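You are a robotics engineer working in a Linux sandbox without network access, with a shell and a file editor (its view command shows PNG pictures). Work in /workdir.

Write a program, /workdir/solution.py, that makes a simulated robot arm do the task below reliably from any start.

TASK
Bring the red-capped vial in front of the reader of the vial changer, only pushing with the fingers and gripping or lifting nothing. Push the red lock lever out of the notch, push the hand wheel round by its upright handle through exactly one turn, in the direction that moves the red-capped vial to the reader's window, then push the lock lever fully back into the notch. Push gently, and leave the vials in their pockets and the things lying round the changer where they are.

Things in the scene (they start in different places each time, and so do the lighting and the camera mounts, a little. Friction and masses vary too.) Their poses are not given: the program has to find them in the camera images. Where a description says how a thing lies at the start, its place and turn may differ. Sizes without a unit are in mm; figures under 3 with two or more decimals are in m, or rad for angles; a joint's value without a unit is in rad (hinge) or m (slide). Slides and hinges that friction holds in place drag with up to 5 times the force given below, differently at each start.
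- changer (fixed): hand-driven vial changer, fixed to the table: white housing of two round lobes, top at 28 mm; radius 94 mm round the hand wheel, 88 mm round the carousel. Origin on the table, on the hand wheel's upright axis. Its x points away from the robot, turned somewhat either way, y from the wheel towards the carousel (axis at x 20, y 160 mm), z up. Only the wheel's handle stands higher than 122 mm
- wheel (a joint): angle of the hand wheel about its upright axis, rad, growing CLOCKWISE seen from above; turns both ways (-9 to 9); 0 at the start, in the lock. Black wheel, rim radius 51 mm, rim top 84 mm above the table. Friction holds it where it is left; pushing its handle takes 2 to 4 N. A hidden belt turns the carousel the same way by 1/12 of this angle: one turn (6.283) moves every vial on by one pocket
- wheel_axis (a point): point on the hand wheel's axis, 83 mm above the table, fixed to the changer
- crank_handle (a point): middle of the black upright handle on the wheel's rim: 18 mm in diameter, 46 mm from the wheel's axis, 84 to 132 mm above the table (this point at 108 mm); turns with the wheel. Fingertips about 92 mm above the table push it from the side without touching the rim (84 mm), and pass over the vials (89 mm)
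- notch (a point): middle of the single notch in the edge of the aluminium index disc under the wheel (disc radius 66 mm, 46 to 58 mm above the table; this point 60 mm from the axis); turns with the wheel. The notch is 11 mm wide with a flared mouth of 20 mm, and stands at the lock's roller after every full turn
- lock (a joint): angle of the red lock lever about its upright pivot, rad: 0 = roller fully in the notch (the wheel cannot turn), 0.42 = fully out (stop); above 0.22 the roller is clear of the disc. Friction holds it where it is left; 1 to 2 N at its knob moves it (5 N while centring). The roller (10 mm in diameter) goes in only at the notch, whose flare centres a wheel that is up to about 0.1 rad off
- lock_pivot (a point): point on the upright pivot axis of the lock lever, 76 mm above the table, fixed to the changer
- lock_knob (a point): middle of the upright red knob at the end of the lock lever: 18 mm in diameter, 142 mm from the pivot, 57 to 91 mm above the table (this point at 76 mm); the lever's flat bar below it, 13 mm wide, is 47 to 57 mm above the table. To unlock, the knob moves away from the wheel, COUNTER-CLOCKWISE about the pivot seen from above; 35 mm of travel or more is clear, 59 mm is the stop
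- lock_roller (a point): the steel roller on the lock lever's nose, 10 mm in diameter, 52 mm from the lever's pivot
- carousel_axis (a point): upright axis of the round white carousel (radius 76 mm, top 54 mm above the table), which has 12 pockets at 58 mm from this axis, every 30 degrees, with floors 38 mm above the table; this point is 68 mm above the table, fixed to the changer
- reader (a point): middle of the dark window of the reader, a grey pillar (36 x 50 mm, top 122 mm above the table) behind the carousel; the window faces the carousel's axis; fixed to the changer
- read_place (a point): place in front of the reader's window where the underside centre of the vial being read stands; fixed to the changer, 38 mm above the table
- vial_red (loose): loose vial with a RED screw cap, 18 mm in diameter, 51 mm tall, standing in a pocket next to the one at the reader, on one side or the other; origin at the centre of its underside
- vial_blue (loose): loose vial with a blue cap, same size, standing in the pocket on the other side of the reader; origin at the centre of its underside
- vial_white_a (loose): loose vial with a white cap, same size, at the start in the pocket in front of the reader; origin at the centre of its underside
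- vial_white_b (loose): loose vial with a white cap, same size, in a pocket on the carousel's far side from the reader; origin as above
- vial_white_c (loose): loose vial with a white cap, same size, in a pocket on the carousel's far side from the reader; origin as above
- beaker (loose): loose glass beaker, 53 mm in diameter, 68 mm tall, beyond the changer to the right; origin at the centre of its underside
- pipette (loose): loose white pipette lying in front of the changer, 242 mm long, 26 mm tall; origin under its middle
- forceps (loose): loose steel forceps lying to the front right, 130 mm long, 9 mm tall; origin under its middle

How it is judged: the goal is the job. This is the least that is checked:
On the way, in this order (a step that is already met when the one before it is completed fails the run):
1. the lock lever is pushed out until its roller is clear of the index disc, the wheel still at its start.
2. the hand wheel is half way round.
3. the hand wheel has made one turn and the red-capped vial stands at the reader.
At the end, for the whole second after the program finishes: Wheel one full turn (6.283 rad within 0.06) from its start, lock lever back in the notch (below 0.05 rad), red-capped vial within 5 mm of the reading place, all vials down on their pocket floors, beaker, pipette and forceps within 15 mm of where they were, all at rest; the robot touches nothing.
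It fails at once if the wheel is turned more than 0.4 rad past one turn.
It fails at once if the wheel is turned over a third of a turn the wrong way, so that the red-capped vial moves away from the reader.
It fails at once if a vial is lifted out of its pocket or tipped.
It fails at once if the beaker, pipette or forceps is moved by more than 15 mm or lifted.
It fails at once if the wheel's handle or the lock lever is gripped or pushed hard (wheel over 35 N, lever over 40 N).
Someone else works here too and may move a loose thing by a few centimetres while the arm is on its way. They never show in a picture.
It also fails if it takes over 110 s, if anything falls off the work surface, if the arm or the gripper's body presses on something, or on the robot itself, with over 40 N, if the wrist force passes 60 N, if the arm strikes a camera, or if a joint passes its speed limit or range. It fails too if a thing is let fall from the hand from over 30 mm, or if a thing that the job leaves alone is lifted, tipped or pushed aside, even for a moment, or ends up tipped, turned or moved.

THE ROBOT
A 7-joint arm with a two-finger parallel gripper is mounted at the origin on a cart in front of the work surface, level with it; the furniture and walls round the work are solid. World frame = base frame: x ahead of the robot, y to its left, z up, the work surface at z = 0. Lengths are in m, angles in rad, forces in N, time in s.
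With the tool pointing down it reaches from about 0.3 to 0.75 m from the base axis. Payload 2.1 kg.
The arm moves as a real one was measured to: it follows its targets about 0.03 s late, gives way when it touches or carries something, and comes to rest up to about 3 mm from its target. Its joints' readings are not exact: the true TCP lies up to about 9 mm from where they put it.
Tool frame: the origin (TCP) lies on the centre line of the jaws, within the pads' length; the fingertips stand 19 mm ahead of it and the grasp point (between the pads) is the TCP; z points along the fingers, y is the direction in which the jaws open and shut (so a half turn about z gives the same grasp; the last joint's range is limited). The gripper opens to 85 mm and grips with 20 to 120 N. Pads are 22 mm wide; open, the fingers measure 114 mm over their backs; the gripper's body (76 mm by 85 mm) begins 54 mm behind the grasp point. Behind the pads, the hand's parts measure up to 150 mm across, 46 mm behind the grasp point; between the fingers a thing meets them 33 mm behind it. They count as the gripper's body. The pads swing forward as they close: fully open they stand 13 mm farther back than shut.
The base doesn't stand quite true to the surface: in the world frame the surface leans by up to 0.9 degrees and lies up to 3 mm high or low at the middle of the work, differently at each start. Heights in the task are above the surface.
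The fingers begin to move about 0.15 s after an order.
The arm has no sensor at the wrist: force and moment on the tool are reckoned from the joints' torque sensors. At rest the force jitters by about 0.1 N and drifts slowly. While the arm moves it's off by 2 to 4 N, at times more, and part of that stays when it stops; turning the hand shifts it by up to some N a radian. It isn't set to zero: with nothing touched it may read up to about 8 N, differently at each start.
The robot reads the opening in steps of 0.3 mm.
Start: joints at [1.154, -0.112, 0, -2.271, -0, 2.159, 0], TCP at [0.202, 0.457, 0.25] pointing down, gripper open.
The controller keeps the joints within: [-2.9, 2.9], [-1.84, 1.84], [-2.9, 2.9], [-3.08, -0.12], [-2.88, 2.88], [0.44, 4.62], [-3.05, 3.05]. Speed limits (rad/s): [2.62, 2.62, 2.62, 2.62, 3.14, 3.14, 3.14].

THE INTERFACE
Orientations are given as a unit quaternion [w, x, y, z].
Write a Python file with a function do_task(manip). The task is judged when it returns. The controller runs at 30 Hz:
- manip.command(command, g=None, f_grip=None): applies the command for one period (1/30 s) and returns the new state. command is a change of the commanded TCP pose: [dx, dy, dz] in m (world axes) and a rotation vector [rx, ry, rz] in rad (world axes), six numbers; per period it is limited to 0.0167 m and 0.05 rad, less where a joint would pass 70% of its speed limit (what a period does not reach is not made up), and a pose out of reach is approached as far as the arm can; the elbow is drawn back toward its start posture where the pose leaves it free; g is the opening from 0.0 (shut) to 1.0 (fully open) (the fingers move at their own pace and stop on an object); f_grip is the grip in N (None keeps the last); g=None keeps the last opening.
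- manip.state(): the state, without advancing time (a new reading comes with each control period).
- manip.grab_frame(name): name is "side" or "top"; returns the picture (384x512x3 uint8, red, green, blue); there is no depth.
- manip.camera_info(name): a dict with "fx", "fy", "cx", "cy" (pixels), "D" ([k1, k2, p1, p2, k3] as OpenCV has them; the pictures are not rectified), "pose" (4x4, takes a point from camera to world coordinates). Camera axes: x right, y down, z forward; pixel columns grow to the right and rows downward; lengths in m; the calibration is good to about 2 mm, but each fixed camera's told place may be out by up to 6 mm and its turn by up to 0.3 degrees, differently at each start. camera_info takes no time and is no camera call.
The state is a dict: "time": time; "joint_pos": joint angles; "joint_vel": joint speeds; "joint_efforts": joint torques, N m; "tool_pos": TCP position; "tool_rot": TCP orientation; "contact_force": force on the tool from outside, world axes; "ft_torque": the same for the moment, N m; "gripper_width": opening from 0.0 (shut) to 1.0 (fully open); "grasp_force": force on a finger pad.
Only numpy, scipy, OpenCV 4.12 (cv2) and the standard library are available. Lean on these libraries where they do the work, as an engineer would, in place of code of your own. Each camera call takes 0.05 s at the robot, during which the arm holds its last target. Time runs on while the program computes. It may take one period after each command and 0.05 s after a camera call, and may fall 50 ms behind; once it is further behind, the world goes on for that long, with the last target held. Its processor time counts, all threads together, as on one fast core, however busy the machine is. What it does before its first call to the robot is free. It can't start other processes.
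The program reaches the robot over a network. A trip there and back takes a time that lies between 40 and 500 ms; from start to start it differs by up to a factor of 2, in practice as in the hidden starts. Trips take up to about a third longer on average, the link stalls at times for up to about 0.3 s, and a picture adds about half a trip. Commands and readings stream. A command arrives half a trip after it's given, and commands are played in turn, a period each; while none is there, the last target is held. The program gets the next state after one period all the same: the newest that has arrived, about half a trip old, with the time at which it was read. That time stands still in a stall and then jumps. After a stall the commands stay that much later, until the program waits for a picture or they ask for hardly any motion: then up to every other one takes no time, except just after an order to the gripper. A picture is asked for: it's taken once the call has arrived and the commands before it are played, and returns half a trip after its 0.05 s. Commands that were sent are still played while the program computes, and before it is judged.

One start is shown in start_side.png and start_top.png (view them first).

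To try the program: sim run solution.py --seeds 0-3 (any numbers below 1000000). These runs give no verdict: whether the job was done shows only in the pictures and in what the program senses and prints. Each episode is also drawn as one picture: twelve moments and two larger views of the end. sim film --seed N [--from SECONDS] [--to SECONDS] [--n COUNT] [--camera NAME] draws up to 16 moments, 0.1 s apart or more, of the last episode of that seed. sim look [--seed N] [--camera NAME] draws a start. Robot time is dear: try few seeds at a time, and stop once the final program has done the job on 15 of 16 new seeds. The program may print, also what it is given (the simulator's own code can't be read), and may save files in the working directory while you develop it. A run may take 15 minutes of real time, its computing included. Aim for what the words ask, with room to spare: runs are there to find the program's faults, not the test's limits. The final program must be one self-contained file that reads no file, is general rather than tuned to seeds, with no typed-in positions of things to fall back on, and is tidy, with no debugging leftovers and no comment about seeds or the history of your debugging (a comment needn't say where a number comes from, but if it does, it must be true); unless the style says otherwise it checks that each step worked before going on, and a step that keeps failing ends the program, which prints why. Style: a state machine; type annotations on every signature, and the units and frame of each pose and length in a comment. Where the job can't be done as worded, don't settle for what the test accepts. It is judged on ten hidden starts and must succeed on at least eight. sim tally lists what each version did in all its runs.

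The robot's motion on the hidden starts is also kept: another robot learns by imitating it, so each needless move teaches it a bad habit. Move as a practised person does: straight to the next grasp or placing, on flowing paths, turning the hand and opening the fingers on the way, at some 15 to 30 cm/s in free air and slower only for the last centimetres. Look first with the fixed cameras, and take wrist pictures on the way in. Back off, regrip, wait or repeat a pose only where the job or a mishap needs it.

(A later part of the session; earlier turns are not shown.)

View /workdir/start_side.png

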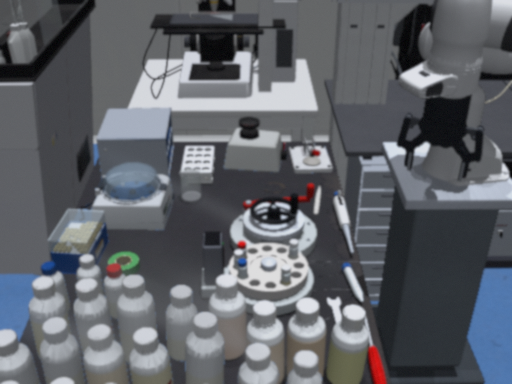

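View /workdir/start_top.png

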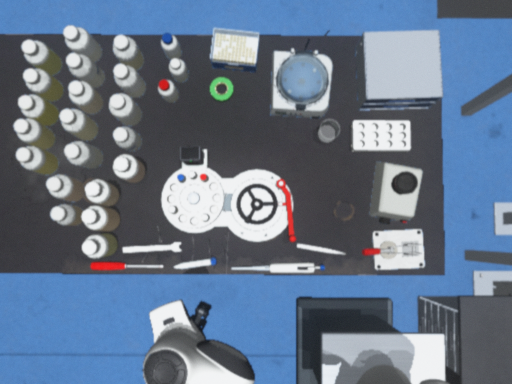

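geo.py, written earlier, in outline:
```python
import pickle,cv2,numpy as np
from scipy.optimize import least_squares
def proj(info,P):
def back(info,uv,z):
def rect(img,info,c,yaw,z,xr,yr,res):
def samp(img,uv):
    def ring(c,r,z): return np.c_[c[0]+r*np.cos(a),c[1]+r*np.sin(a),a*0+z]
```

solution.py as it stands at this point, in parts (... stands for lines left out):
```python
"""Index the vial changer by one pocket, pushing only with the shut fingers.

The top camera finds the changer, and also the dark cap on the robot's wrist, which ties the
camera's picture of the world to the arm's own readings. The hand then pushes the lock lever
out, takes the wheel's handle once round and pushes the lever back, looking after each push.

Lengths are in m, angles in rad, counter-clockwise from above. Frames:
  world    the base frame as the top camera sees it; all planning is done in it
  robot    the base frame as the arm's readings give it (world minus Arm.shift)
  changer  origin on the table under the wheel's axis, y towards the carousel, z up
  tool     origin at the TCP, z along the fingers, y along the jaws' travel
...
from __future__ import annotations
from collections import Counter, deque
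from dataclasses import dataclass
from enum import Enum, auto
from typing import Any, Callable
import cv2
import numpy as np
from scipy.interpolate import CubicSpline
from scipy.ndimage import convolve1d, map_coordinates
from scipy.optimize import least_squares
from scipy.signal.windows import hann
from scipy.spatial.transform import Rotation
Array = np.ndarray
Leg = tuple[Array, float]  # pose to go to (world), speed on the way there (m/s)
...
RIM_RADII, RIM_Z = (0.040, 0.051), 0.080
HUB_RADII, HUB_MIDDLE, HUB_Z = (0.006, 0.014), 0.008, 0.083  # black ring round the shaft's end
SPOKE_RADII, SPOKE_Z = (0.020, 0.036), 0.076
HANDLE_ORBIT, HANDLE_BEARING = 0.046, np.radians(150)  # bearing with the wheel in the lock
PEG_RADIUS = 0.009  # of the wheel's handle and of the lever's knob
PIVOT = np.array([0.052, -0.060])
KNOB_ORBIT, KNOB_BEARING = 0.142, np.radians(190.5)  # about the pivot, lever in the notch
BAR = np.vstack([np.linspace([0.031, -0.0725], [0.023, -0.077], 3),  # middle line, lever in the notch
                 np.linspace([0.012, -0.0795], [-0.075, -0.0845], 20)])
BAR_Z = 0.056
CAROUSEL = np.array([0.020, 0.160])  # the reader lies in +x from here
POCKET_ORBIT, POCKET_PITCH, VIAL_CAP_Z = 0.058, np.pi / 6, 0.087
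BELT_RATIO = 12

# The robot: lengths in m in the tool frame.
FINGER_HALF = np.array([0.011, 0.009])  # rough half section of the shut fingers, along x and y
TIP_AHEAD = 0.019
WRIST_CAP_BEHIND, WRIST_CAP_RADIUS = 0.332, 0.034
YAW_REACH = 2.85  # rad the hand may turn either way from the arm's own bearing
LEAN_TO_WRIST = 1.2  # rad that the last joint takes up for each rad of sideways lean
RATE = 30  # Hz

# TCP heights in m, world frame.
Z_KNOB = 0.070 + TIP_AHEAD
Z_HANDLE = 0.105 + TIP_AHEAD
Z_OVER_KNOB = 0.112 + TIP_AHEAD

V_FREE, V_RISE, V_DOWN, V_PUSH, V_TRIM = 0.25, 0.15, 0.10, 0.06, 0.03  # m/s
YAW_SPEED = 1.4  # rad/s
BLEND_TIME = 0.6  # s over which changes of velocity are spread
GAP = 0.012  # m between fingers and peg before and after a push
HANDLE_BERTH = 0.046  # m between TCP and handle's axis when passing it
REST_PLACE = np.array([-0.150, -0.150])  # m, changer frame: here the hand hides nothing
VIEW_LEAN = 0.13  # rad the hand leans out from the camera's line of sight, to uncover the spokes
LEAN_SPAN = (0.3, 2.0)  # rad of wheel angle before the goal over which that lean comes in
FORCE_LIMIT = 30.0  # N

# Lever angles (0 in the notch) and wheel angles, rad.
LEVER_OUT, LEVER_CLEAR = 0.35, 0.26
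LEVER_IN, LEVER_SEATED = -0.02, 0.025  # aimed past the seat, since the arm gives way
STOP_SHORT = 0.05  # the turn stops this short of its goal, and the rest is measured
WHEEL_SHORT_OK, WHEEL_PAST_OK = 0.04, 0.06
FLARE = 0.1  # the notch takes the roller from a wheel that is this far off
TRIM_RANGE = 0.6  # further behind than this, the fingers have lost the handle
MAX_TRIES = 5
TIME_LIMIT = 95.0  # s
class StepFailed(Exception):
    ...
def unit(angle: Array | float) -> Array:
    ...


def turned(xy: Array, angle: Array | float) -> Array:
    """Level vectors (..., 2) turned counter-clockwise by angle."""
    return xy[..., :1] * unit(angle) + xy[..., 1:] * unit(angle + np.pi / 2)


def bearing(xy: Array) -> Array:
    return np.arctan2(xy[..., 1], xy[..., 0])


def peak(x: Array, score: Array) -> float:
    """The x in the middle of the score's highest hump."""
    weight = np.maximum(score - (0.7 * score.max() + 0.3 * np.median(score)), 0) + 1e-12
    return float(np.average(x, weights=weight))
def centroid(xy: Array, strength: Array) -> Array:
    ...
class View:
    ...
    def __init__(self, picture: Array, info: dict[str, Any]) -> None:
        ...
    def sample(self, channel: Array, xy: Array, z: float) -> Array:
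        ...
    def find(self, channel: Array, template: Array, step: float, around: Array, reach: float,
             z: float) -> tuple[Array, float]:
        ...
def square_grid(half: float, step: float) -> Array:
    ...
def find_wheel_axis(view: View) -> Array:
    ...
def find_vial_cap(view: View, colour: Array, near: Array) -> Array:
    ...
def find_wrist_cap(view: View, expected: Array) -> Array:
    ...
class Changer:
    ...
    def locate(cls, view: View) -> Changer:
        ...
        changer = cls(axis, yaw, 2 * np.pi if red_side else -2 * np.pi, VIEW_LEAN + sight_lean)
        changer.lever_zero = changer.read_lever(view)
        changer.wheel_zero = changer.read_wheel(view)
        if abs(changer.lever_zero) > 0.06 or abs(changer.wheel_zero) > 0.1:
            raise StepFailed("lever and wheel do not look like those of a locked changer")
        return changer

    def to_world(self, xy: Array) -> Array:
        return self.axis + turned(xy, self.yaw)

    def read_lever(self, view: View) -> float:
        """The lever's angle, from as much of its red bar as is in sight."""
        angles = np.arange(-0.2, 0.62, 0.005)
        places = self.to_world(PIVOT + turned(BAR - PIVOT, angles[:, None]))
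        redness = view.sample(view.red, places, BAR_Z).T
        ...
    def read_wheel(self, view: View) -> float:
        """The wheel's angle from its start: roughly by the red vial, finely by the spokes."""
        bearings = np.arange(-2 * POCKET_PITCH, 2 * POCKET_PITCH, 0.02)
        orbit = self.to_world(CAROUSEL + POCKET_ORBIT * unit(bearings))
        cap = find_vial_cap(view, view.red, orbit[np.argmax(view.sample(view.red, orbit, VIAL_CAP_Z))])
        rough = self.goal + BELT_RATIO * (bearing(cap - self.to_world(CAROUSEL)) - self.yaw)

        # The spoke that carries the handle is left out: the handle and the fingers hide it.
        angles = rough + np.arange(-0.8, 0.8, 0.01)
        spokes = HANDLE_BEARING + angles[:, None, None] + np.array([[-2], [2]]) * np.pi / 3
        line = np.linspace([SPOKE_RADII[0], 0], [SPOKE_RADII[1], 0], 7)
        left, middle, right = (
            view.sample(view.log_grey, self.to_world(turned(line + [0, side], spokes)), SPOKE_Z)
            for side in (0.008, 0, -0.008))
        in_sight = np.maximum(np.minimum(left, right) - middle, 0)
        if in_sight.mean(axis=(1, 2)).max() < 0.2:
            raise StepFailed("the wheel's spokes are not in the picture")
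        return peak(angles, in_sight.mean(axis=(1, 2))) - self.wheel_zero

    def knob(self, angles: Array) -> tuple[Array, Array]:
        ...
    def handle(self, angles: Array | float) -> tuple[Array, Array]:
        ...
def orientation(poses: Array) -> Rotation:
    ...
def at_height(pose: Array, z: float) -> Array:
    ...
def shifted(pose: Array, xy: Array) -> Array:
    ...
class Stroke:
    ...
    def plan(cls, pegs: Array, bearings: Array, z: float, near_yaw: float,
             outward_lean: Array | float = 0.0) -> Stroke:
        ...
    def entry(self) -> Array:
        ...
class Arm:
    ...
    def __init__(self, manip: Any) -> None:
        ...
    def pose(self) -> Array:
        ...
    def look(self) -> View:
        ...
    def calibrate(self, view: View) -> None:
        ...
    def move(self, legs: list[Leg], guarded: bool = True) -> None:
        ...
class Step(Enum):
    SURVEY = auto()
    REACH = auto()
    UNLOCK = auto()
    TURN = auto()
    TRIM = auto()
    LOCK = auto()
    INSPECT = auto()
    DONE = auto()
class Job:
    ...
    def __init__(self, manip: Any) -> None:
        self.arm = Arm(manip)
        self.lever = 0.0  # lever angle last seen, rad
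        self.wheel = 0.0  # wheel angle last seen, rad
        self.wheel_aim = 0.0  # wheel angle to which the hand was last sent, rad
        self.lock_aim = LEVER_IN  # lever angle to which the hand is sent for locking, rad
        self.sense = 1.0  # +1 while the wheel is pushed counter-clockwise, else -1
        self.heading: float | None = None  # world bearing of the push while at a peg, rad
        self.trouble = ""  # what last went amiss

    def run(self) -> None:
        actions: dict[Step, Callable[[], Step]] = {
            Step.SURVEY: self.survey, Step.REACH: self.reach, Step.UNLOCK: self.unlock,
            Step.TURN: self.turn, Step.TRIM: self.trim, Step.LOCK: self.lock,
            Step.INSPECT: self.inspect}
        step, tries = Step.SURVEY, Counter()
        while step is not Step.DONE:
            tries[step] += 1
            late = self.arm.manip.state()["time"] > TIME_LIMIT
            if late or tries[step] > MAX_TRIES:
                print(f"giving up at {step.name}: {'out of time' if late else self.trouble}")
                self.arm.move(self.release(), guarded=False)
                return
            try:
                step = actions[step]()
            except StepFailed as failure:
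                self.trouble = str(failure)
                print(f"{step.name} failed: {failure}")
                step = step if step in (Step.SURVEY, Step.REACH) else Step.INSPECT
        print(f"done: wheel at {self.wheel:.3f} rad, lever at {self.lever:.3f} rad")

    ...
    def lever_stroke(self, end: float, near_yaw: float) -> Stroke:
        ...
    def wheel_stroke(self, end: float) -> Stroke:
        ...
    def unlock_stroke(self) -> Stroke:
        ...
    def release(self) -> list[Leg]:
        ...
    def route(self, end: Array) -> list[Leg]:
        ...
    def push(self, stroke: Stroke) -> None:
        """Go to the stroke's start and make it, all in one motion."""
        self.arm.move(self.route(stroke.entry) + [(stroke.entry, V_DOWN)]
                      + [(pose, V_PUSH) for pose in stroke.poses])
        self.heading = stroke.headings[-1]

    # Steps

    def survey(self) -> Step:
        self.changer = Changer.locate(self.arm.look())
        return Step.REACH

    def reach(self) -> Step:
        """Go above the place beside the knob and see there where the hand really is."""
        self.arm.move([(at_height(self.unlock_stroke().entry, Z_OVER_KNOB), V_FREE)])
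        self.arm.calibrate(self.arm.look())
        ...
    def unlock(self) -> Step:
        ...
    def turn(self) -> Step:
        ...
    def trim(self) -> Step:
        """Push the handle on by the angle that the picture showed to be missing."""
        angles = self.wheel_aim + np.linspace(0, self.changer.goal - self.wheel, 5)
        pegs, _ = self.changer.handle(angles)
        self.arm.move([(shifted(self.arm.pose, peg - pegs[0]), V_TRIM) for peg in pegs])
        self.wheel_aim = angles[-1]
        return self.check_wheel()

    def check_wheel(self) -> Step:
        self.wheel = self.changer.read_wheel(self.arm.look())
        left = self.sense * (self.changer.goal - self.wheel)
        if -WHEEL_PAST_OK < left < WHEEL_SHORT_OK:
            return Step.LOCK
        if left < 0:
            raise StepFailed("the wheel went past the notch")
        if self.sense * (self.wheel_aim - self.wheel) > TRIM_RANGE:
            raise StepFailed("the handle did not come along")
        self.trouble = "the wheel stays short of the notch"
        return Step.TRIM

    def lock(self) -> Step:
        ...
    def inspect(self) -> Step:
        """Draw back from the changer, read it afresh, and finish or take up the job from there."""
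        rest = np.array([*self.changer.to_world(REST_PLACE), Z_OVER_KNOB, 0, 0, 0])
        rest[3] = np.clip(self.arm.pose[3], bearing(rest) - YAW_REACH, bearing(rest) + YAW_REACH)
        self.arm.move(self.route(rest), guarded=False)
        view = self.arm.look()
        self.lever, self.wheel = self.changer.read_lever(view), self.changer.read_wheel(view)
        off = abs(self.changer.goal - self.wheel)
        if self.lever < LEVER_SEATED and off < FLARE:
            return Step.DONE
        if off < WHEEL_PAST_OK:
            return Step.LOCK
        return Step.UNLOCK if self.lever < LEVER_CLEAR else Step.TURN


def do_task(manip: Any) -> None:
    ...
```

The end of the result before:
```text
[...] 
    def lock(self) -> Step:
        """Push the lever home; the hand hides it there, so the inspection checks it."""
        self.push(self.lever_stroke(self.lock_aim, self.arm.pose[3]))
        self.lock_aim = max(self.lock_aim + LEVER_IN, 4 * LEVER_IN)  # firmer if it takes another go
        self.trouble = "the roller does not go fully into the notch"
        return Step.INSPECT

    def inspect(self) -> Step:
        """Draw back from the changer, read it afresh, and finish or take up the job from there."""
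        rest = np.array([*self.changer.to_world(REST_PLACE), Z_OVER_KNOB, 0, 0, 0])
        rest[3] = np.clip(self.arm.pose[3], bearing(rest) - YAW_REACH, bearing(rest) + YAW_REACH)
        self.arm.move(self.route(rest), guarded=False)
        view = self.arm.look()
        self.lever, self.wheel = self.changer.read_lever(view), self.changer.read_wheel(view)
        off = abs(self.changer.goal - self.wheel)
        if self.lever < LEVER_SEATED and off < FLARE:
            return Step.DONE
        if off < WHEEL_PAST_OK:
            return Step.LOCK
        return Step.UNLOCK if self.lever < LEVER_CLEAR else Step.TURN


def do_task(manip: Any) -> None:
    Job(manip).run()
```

```bash
cd /workdir; cat > t6.py <<'E'
from geo import *
import solution as S,glob
out=[]
for f in ('data/r005.pkl','data/r007.pkl','data/r002.pkl'):
    log,pics,info,ch,sh=pickle.load(open(f,'rb'))
    im=rect(pics[0][0],info,(0,0),0,.06,(.3,.7),(-.12,.18),.0005).copy()
    for c,s in log:
        p=c[:2]+sh[:2]; cv2.circle(im,(int((.18-p[1])/.0005),int((.7-p[0])/.0005)),3,(0,255,0) if c[2]>.11 else (255,255,0),-1)
    out.append(im[:800,:600])
cv2.imwrite('m.png',np.hstack(out)[...,::-1])
d=pickle.load(open('data/c0.pkl','rb')); im=cv2.resize(d['side'][0][100:200,210:350],None,fx=8,fy=8,interpolation=cv2.INTER_CUBIC)
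for x in (.40,.47,.55):
  for z in (0,.07,.112):
    u=(proj(d['side_info'],[x,.0,z])-[210,100]+.5)*8; cv2.circle(im,tuple(int(a) for a in u),5,(0,255,0),-1)
cv2.imwrite('m2.png',im[...,::-1])
E
python3 t6.py
```

View /workdir/m.png

View /workdir/m2.png

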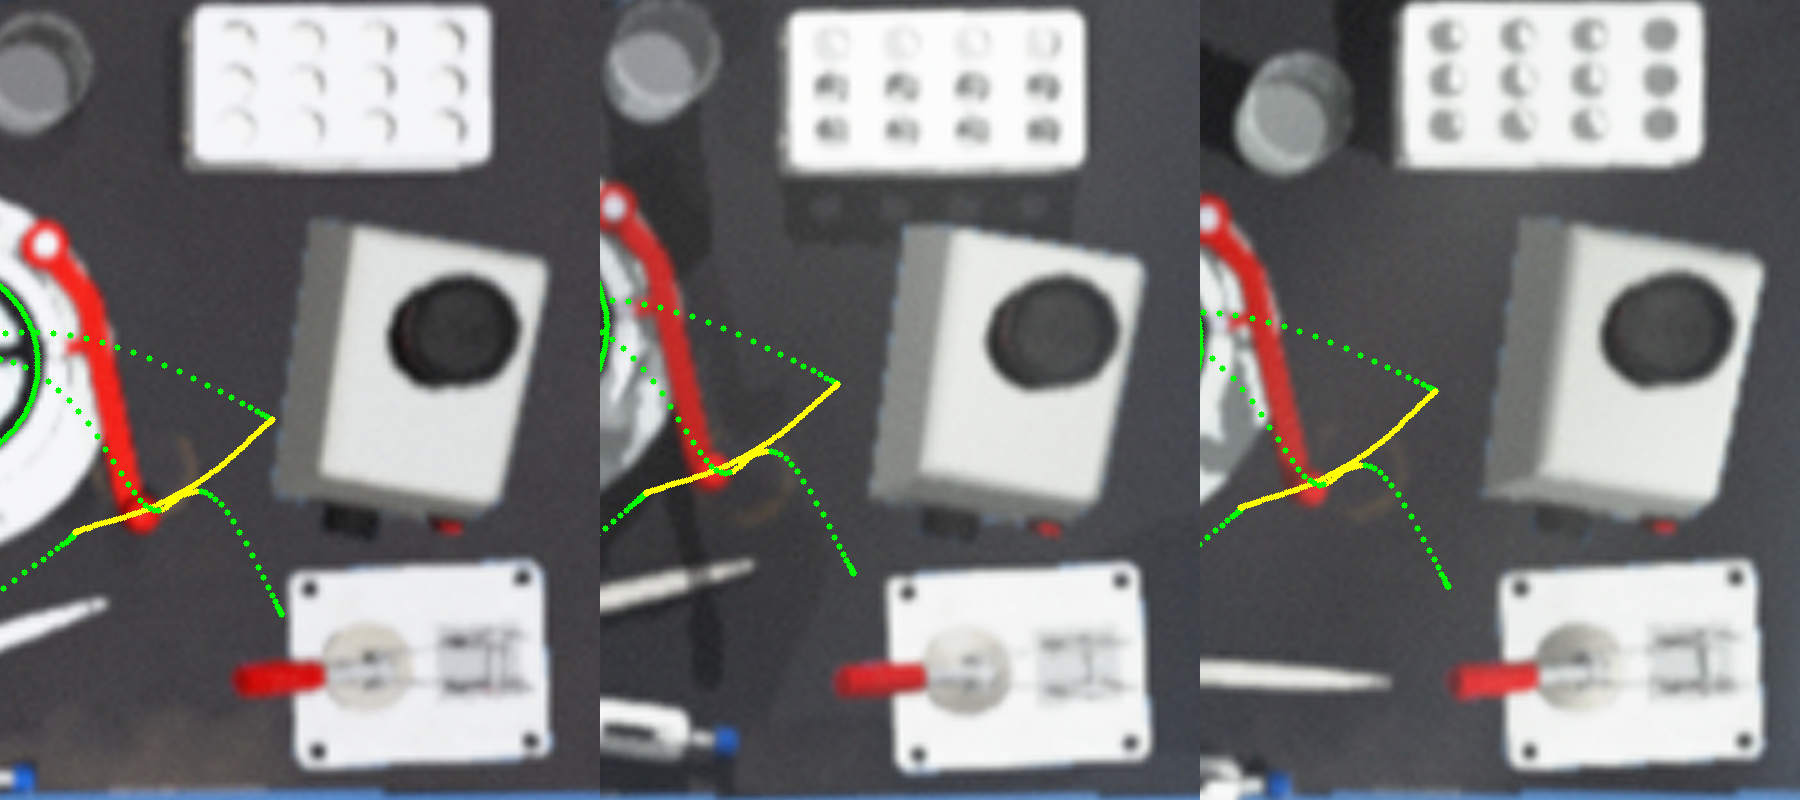

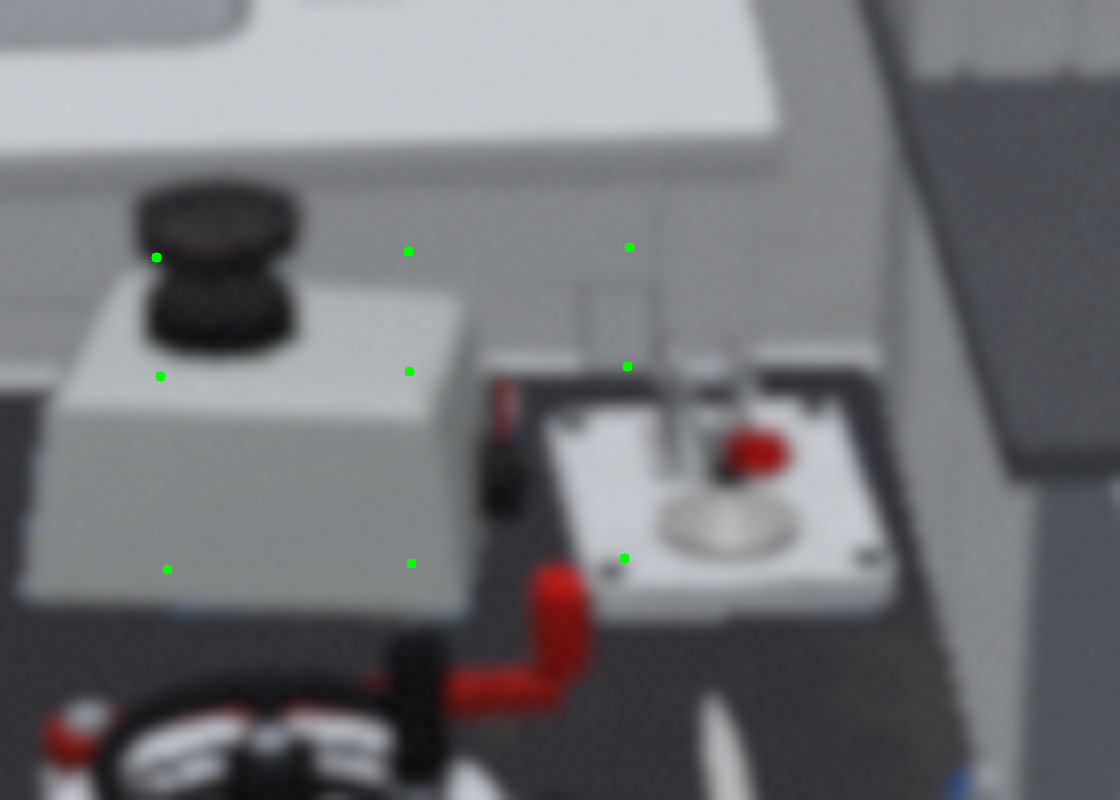

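```bash
cd /workdir; python3 - <<'E'
s=open('solution.py').read()
def R(a,b):
    global s
    assert a in s,a
    s=s.replace(a,b)
R("Z_KNOB = 0.070","Z_KNOB = 0.073")
R("Z_OVER_KNOB = 0.112 + TIP_AHEAD\n","Z_OVER_KNOB = 0.112 + TIP_AHEAD\nZ_OVER_HANDLE = 0.160 + TIP_AHEAD\n")
R("LEVER_OUT, LEVER_CLEAR = 0.35, 0.26","LEVER_OUT, LEVER_CLEAR = 0.345, 0.255")
R('''        self.trouble = ""''','''        self.handle_known = True  # false from a mishap until the wheel has been read again
        self.trouble = ""''')
R("self.trouble = str(failure)","self.trouble, self.handle_known = str(failure), False")
R('''        self.arm.move(self.route(rest), guarded=False)
''','''        if self.handle_known:
            legs = self.route(rest)
        else:
            legs = self.release()
            legs += [(at_height(pose, Z_OVER_HANDLE), V_RISE) for pose in (legs[-1][0], rest)]
        self.arm.move(legs, guarded=False)
''')
R('''self.changer.read_wheel(view)
        off =''','''self.changer.read_wheel(view)
        self.handle_known = True
        off =''')
R('''                step = step if step in (Step.SURVEY, Step.REACH) else Step.INSPECT
''','''                if step not in (Step.SURVEY, Step.REACH):
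                    step, self.handle_known = Step.INSPECT, False
''')
R("self.trouble, self.handle_known = str(failure), False","self.trouble = str(failure)")
R('''def bearing(xy: Array) -> Array:
''','''def bearing(xy: Array) -> Array:
    """Bearings of the level vectors (..., 2), rad."""
''')
R('''    def to_world(self, xy: Array) -> Array:
''','''    def to_world(self, xy: Array) -> Array:
        """World xy of the changer-frame places xy, m."""
''')
R('''    def check_wheel(self) -> Step:
''','''    def check_wheel(self) -> Step:
        """Read the wheel with the fingers still at its handle."""
''')
R('''    def survey(self) -> Step:
''','''    def survey(self) -> Step:
        """Find the changer, and which way its wheel has to go."""
''')
R("BAR = np.vstack([np.linspace([0.031, -0.0725], [0.023, -0.077], 3),  # middle line, lever in the notch\n","# Points along the middle of the lever's red bar, with the lever in the notch.\nBAR = np.vstack([np.linspace([0.031, -0.0725], [0.023, -0.077], 3),\n")
R('''        cap = find_vial_cap(view, view.red, orbit[np.argmax(view.sample(view.red, orbit, VIAL_CAP_Z))])
''','''        reddest = orbit[np.argmax(view.sample(view.red, orbit, VIAL_CAP_Z))]
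        cap = find_vial_cap(view, view.red, reddest)
''')
R("looking after each push.","checking each push in a picture.")
R("takes the wheel's handle once round and pushes the lever back, checking each push in a picture.","pushes the wheel's handle once round and the lever back, checking each push in a picture.")
open('solution.py','w').write(s)
E
python3 t4.py | head -2; sim run solution.py --seeds 100-107
```

```text
-0.7 -1 T [1.8, 2.0, 7.9, 2.8, 1.3] handle [ 70.  70.  20.  31. 113.] knob [12. 11. 11. 12.] rim 21 acc 0.9
-0.7 1 T [2.9, 2.0, 7.4, 3.8, 1.3] handle [ 70.  70.   8.  10. 113.] knob [12. 11. 13. 12.] rim 21 acc 1.0
seed 100: ran (20.42 s)
  peaks (forces smoothed over 0.04 s; joint_speed as a share of its limit): {'wrist_N': 7.24, 'joint_speed': 0.52}
  printed:
    done: wheel at 6.274 rad, lever at -0.000 rad
seed 101: ran (21.52 s)
  peaks (forces smoothed over 0.04 s; joint_speed as a share of its limit): {'wrist_N': 5.72, 'joint_speed': 0.52}
  printed:
    done: wheel at 6.277 rad, lever at -0.001 rad
seed 102: ran (21.24 s)
  peaks (forces smoothed over 0.04 s; joint_speed as a share of its limit): {'wrist_N': 5.64, 'joint_speed': 0.46}
  printed:
    done: wheel at 6.277 rad, lever at 0.009 rad
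seed 103: ran (21.02 s)
  peaks (forces smoothed over 0.04 s; joint_speed as a share of its limit): {'wrist_N': 6.39, 'joint_speed': 0.53}
  printed:
    done: wheel at 6.282 rad, lever at -0.001 rad
seed 104: ran (19.57 s)
  peaks (forces smoothed over 0.04 s; joint_speed as a share of its limit): {'wrist_N': 6.84, 'joint_speed': 0.51}
  printed:
    done: wheel at -6.274 rad, lever at 0.002 rad
seed 105: ran (20.27 s)
  peaks (forces smoothed over 0.04 s; joint_speed as a share of its limit): {'wrist_N': 4.89, 'joint_speed': 0.54}
  printed:
    done: wheel at -6.289 rad, lever at -0.001 rad
seed 106: ran (20.54 s)
  peaks (forces smoothed over 0.04 s; joint_speed as a share of its limit): {'wrist_N': 4.82, 'joint_speed': 0.59}
  printed:
    done: wheel at -6.284 rad, lever at 0.001 rad
seed 107: ran (20.46 s)
  peaks (forces smoothed over 0.04 s; joint_speed as a share of its limit): {'wrist_N': 5.92, 'joint_speed': 0.51}
  printed:
    done: wheel at 6.271 rad, lever at 0.000 rad
seed 100 drawn, picture: /workdir/pics/film_25_100.png
seed 101 drawn, picture: /workdir/pics/film_25_101.png
seed 102 drawn, picture: /workdir/pics/film_25_102.png
seed 103 drawn, picture: /workdir/pics/film_25_103.png
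seed 104 drawn, picture: /workdir/pics/film_25_104.png
seed 105 drawn, picture: /workdir/pics/film_25_105.png
seed 106 drawn, picture: /workdir/pics/film_25_106.png
seed 107 drawn, picture: /workdir/pics/film_25_107.png
8 run
```

```bash
cd /workdir; sim run solution.py --seeds 108-115 | grep -v drawn; sim tally; python3 -c "
import cv2,numpy as np,glob
im=[cv2.imread(glob.glob(f'pics/film_*_{s}.png')[0]) for s in range(100,116)]
t=[cv2.resize(i[675+130:675+340,160:440],None,fx=1.6,fy=1.6,interpolation=cv2.INTER_CUBIC) for i in im]
cv2.imwrite('m.png',np.vstack([np.hstack(t[i:i+4]) for i in range(0,16,4)]))
t=[cv2.resize(i[675+180:675+390,790:1070],None,fx=1.6,fy=1.6,interpolation=cv2.INTER_CUBIC) for i in im]
cv2.imwrite('m2.png',np.vstack([np.hstack(t[i:i+4]) for i in range(0,16,4)]))"
```

View /workdir/m.png

View /workdir/m2.png

```text
seed 108: ran (19.91 s)
  peaks (forces smoothed over 0.04 s; joint_speed as a share of its limit): {'wrist_N': 7.3, 'joint_speed': 0.53}
  printed:
    done: wheel at -6.280 rad, lever at 0.000 rad
seed 109: ran (20.33 s)
  peaks (forces smoothed over 0.04 s; joint_speed as a share of its limit): {'wrist_N': 6.32, 'joint_speed': 0.52}
  printed:
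    done: wheel at -6.281 rad, lever at 0.000 rad
seed 110: ran (19.64 s)
  peaks (forces smoothed over 0.04 s; joint_speed as a share of its limit): {'wrist_N': 7.26, 'joint_speed': 0.53}
  printed:
    done: wheel at 6.272 rad, lever at 0.000 rad
seed 111: ran (22.42 s)
  peaks (forces smoothed over 0.04 s; joint_speed as a share of its limit): {'wrist_N': 5.63, 'joint_speed': 0.52}
  printed:
    done: wheel at 6.273 rad, lever at 0.010 rad
seed 112: ran (19.27 s)
  peaks (forces smoothed over 0.04 s; joint_speed as a share of its limit): {'wrist_N': 5.74, 'joint_speed': 0.51}
  printed:
    done: wheel at -6.271 rad, lever at 0.002 rad
seed 113: ran (20.19 s)
  peaks (forces smoothed over 0.04 s; joint_speed as a share of its limit): {'wrist_N': 6.03, 'joint_speed': 0.6}
  printed:
    done: wheel at -6.273 rad, lever at -0.001 rad
seed 114: ran (20.04 s)
  peaks (forces smoothed over 0.04 s; joint_speed as a share of its limit): {'wrist_N': 5.34, 'joint_speed': 0.58}
  printed:
    done: wheel at -6.266 rad, lever at -0.001 rad
seed 115: ran (20.96 s)
  peaks (forces smoothed over 0.04 s; joint_speed as a share of its limit): {'wrist_N': 5.96, 'joint_speed': 0.51}
  printed:
    done: wheel at 6.272 rad, lever at -0.000 rad
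8 run
version 1, cap.py: 1 runs, on seeds 0; peak wrist force 0 N, highest fall 0 mm, largest shift of a thing to be left alone 0 mm
version 2, cap.py: 5 runs, on seeds 1-5; peak wrist force 0 N, highest fall 0 mm, largest shift of a thing to be left alone 0 mm
version 3, ex1.py: 1 runs, on seeds 0; peak wrist force 6 N, highest fall 0 mm, largest shift of a thing to be left alone 0 mm
version 4, dbg.py: 2 runs, on seeds 0-1; peak wrist force 10 N, highest fall 0 mm, largest shift of a thing to be left alone 0 mm
version 5, dbg.py: 6 runs, on seeds 20-25; peak wrist force 8 N, highest fall 0 mm, largest shift of a thing to be left alone 0 mm
version 6, inj.py: 2 runs, on seeds 23,25; peak wrist force 12 N, highest fall 0 mm, largest shift of a thing to be left alone 0 mm
version 7, solution.py as it stands: 16 runs, on seeds 100-115; peak wrist force 7 N, highest fall 0 mm, largest shift of a thing to be left alone 0 mm
```

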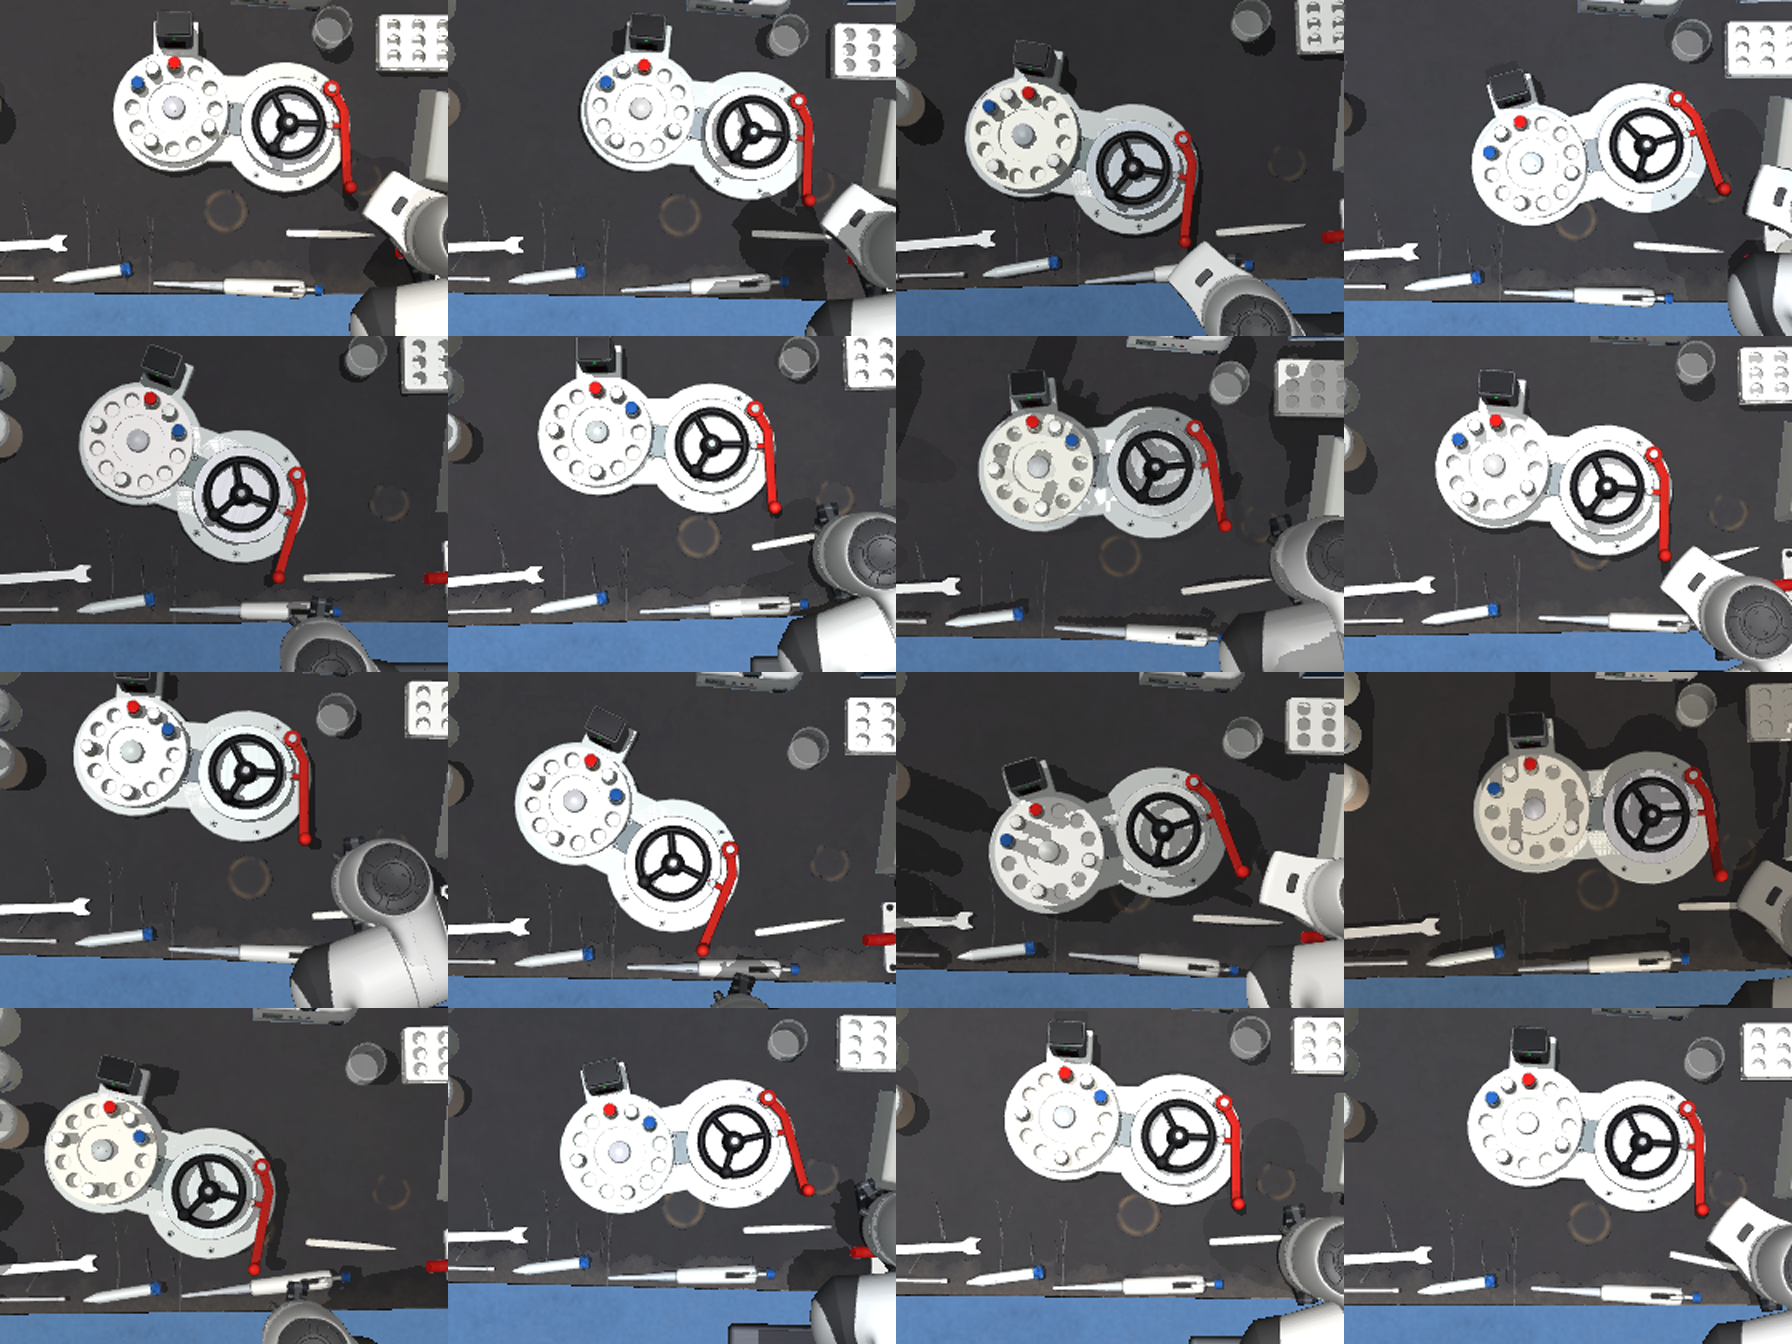

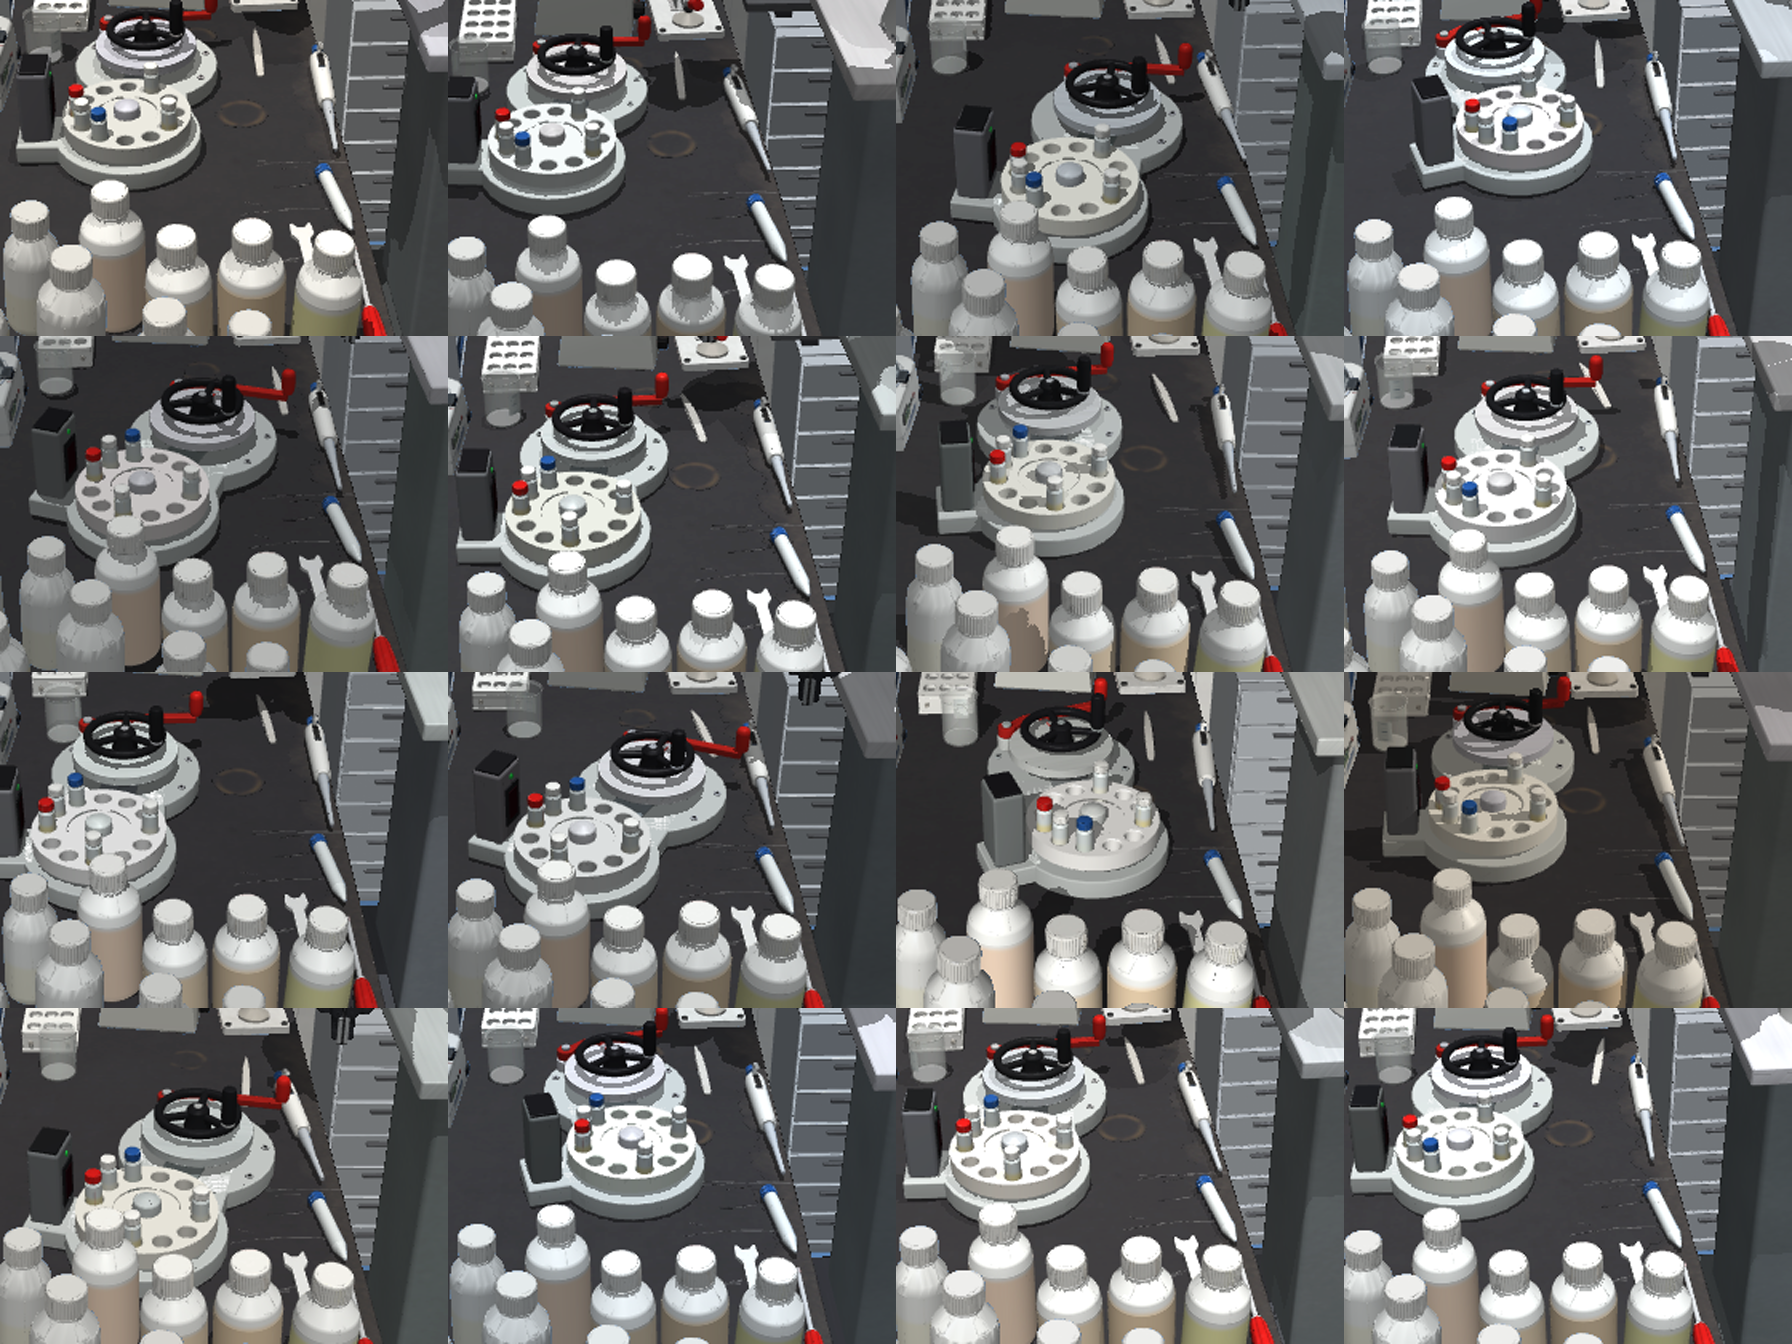

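```bash
cd /workdir; cat > t7.py <<'E'
exec(open('t4.py').read().split('ims=[]')[0])
for name,lev,wh in (('lost handle',[.33,.33,0],[3.,3.,6.28,6.28]),('stuck lever',[0.]*20,[0.]*20)):
    m=M(); j=m.j=S.Job(m); c=S.Changer(np.array([.52,.27]),0.,2*np.pi,.2)
    S.Changer.locate=lambda v,c=c:c; j.arm.look=lambda:None; j.arm.calibrate=lambda v:None
    c.read_lever=lambda v:lev.pop(0); c.read_wheel=lambda v:wh.pop(0)
    print('--',name); j.run(); print(len(m.P)/30,'s')
E
python3 t7.py; mkdir -p dev; mv t[1-7].py an1.py cap.py ex1.py geo.py v.py show.py dbg.py inj.py wrap.txt m.png m2.png s.png t.png data dev/; ls; sim tally | tail -1
```

```text
-- lost handle
TURN failed: the handle did not come along
done: wheel at 6.280 rad, lever at 0.000 rad
26.4 s
-- stuck lever
UNLOCK failed: the lever did not come clear of the disc
UNLOCK failed: the lever did not come clear of the disc
UNLOCK failed: the lever did not come clear of the disc
UNLOCK failed: the lever did not come clear of the disc
UNLOCK failed: the lever did not come clear of the disc
giving up at UNLOCK: the lever did not come clear of the disc
24.233333333333334 s
dev
pics
solution.py
start_side.png
start_top.png
version 7, solution.py as it stands: 16 runs, on seeds 100-115; peak wrist force 7 N, highest fall 0 mm, largest shift of a thing to be left alone 0 mm
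```

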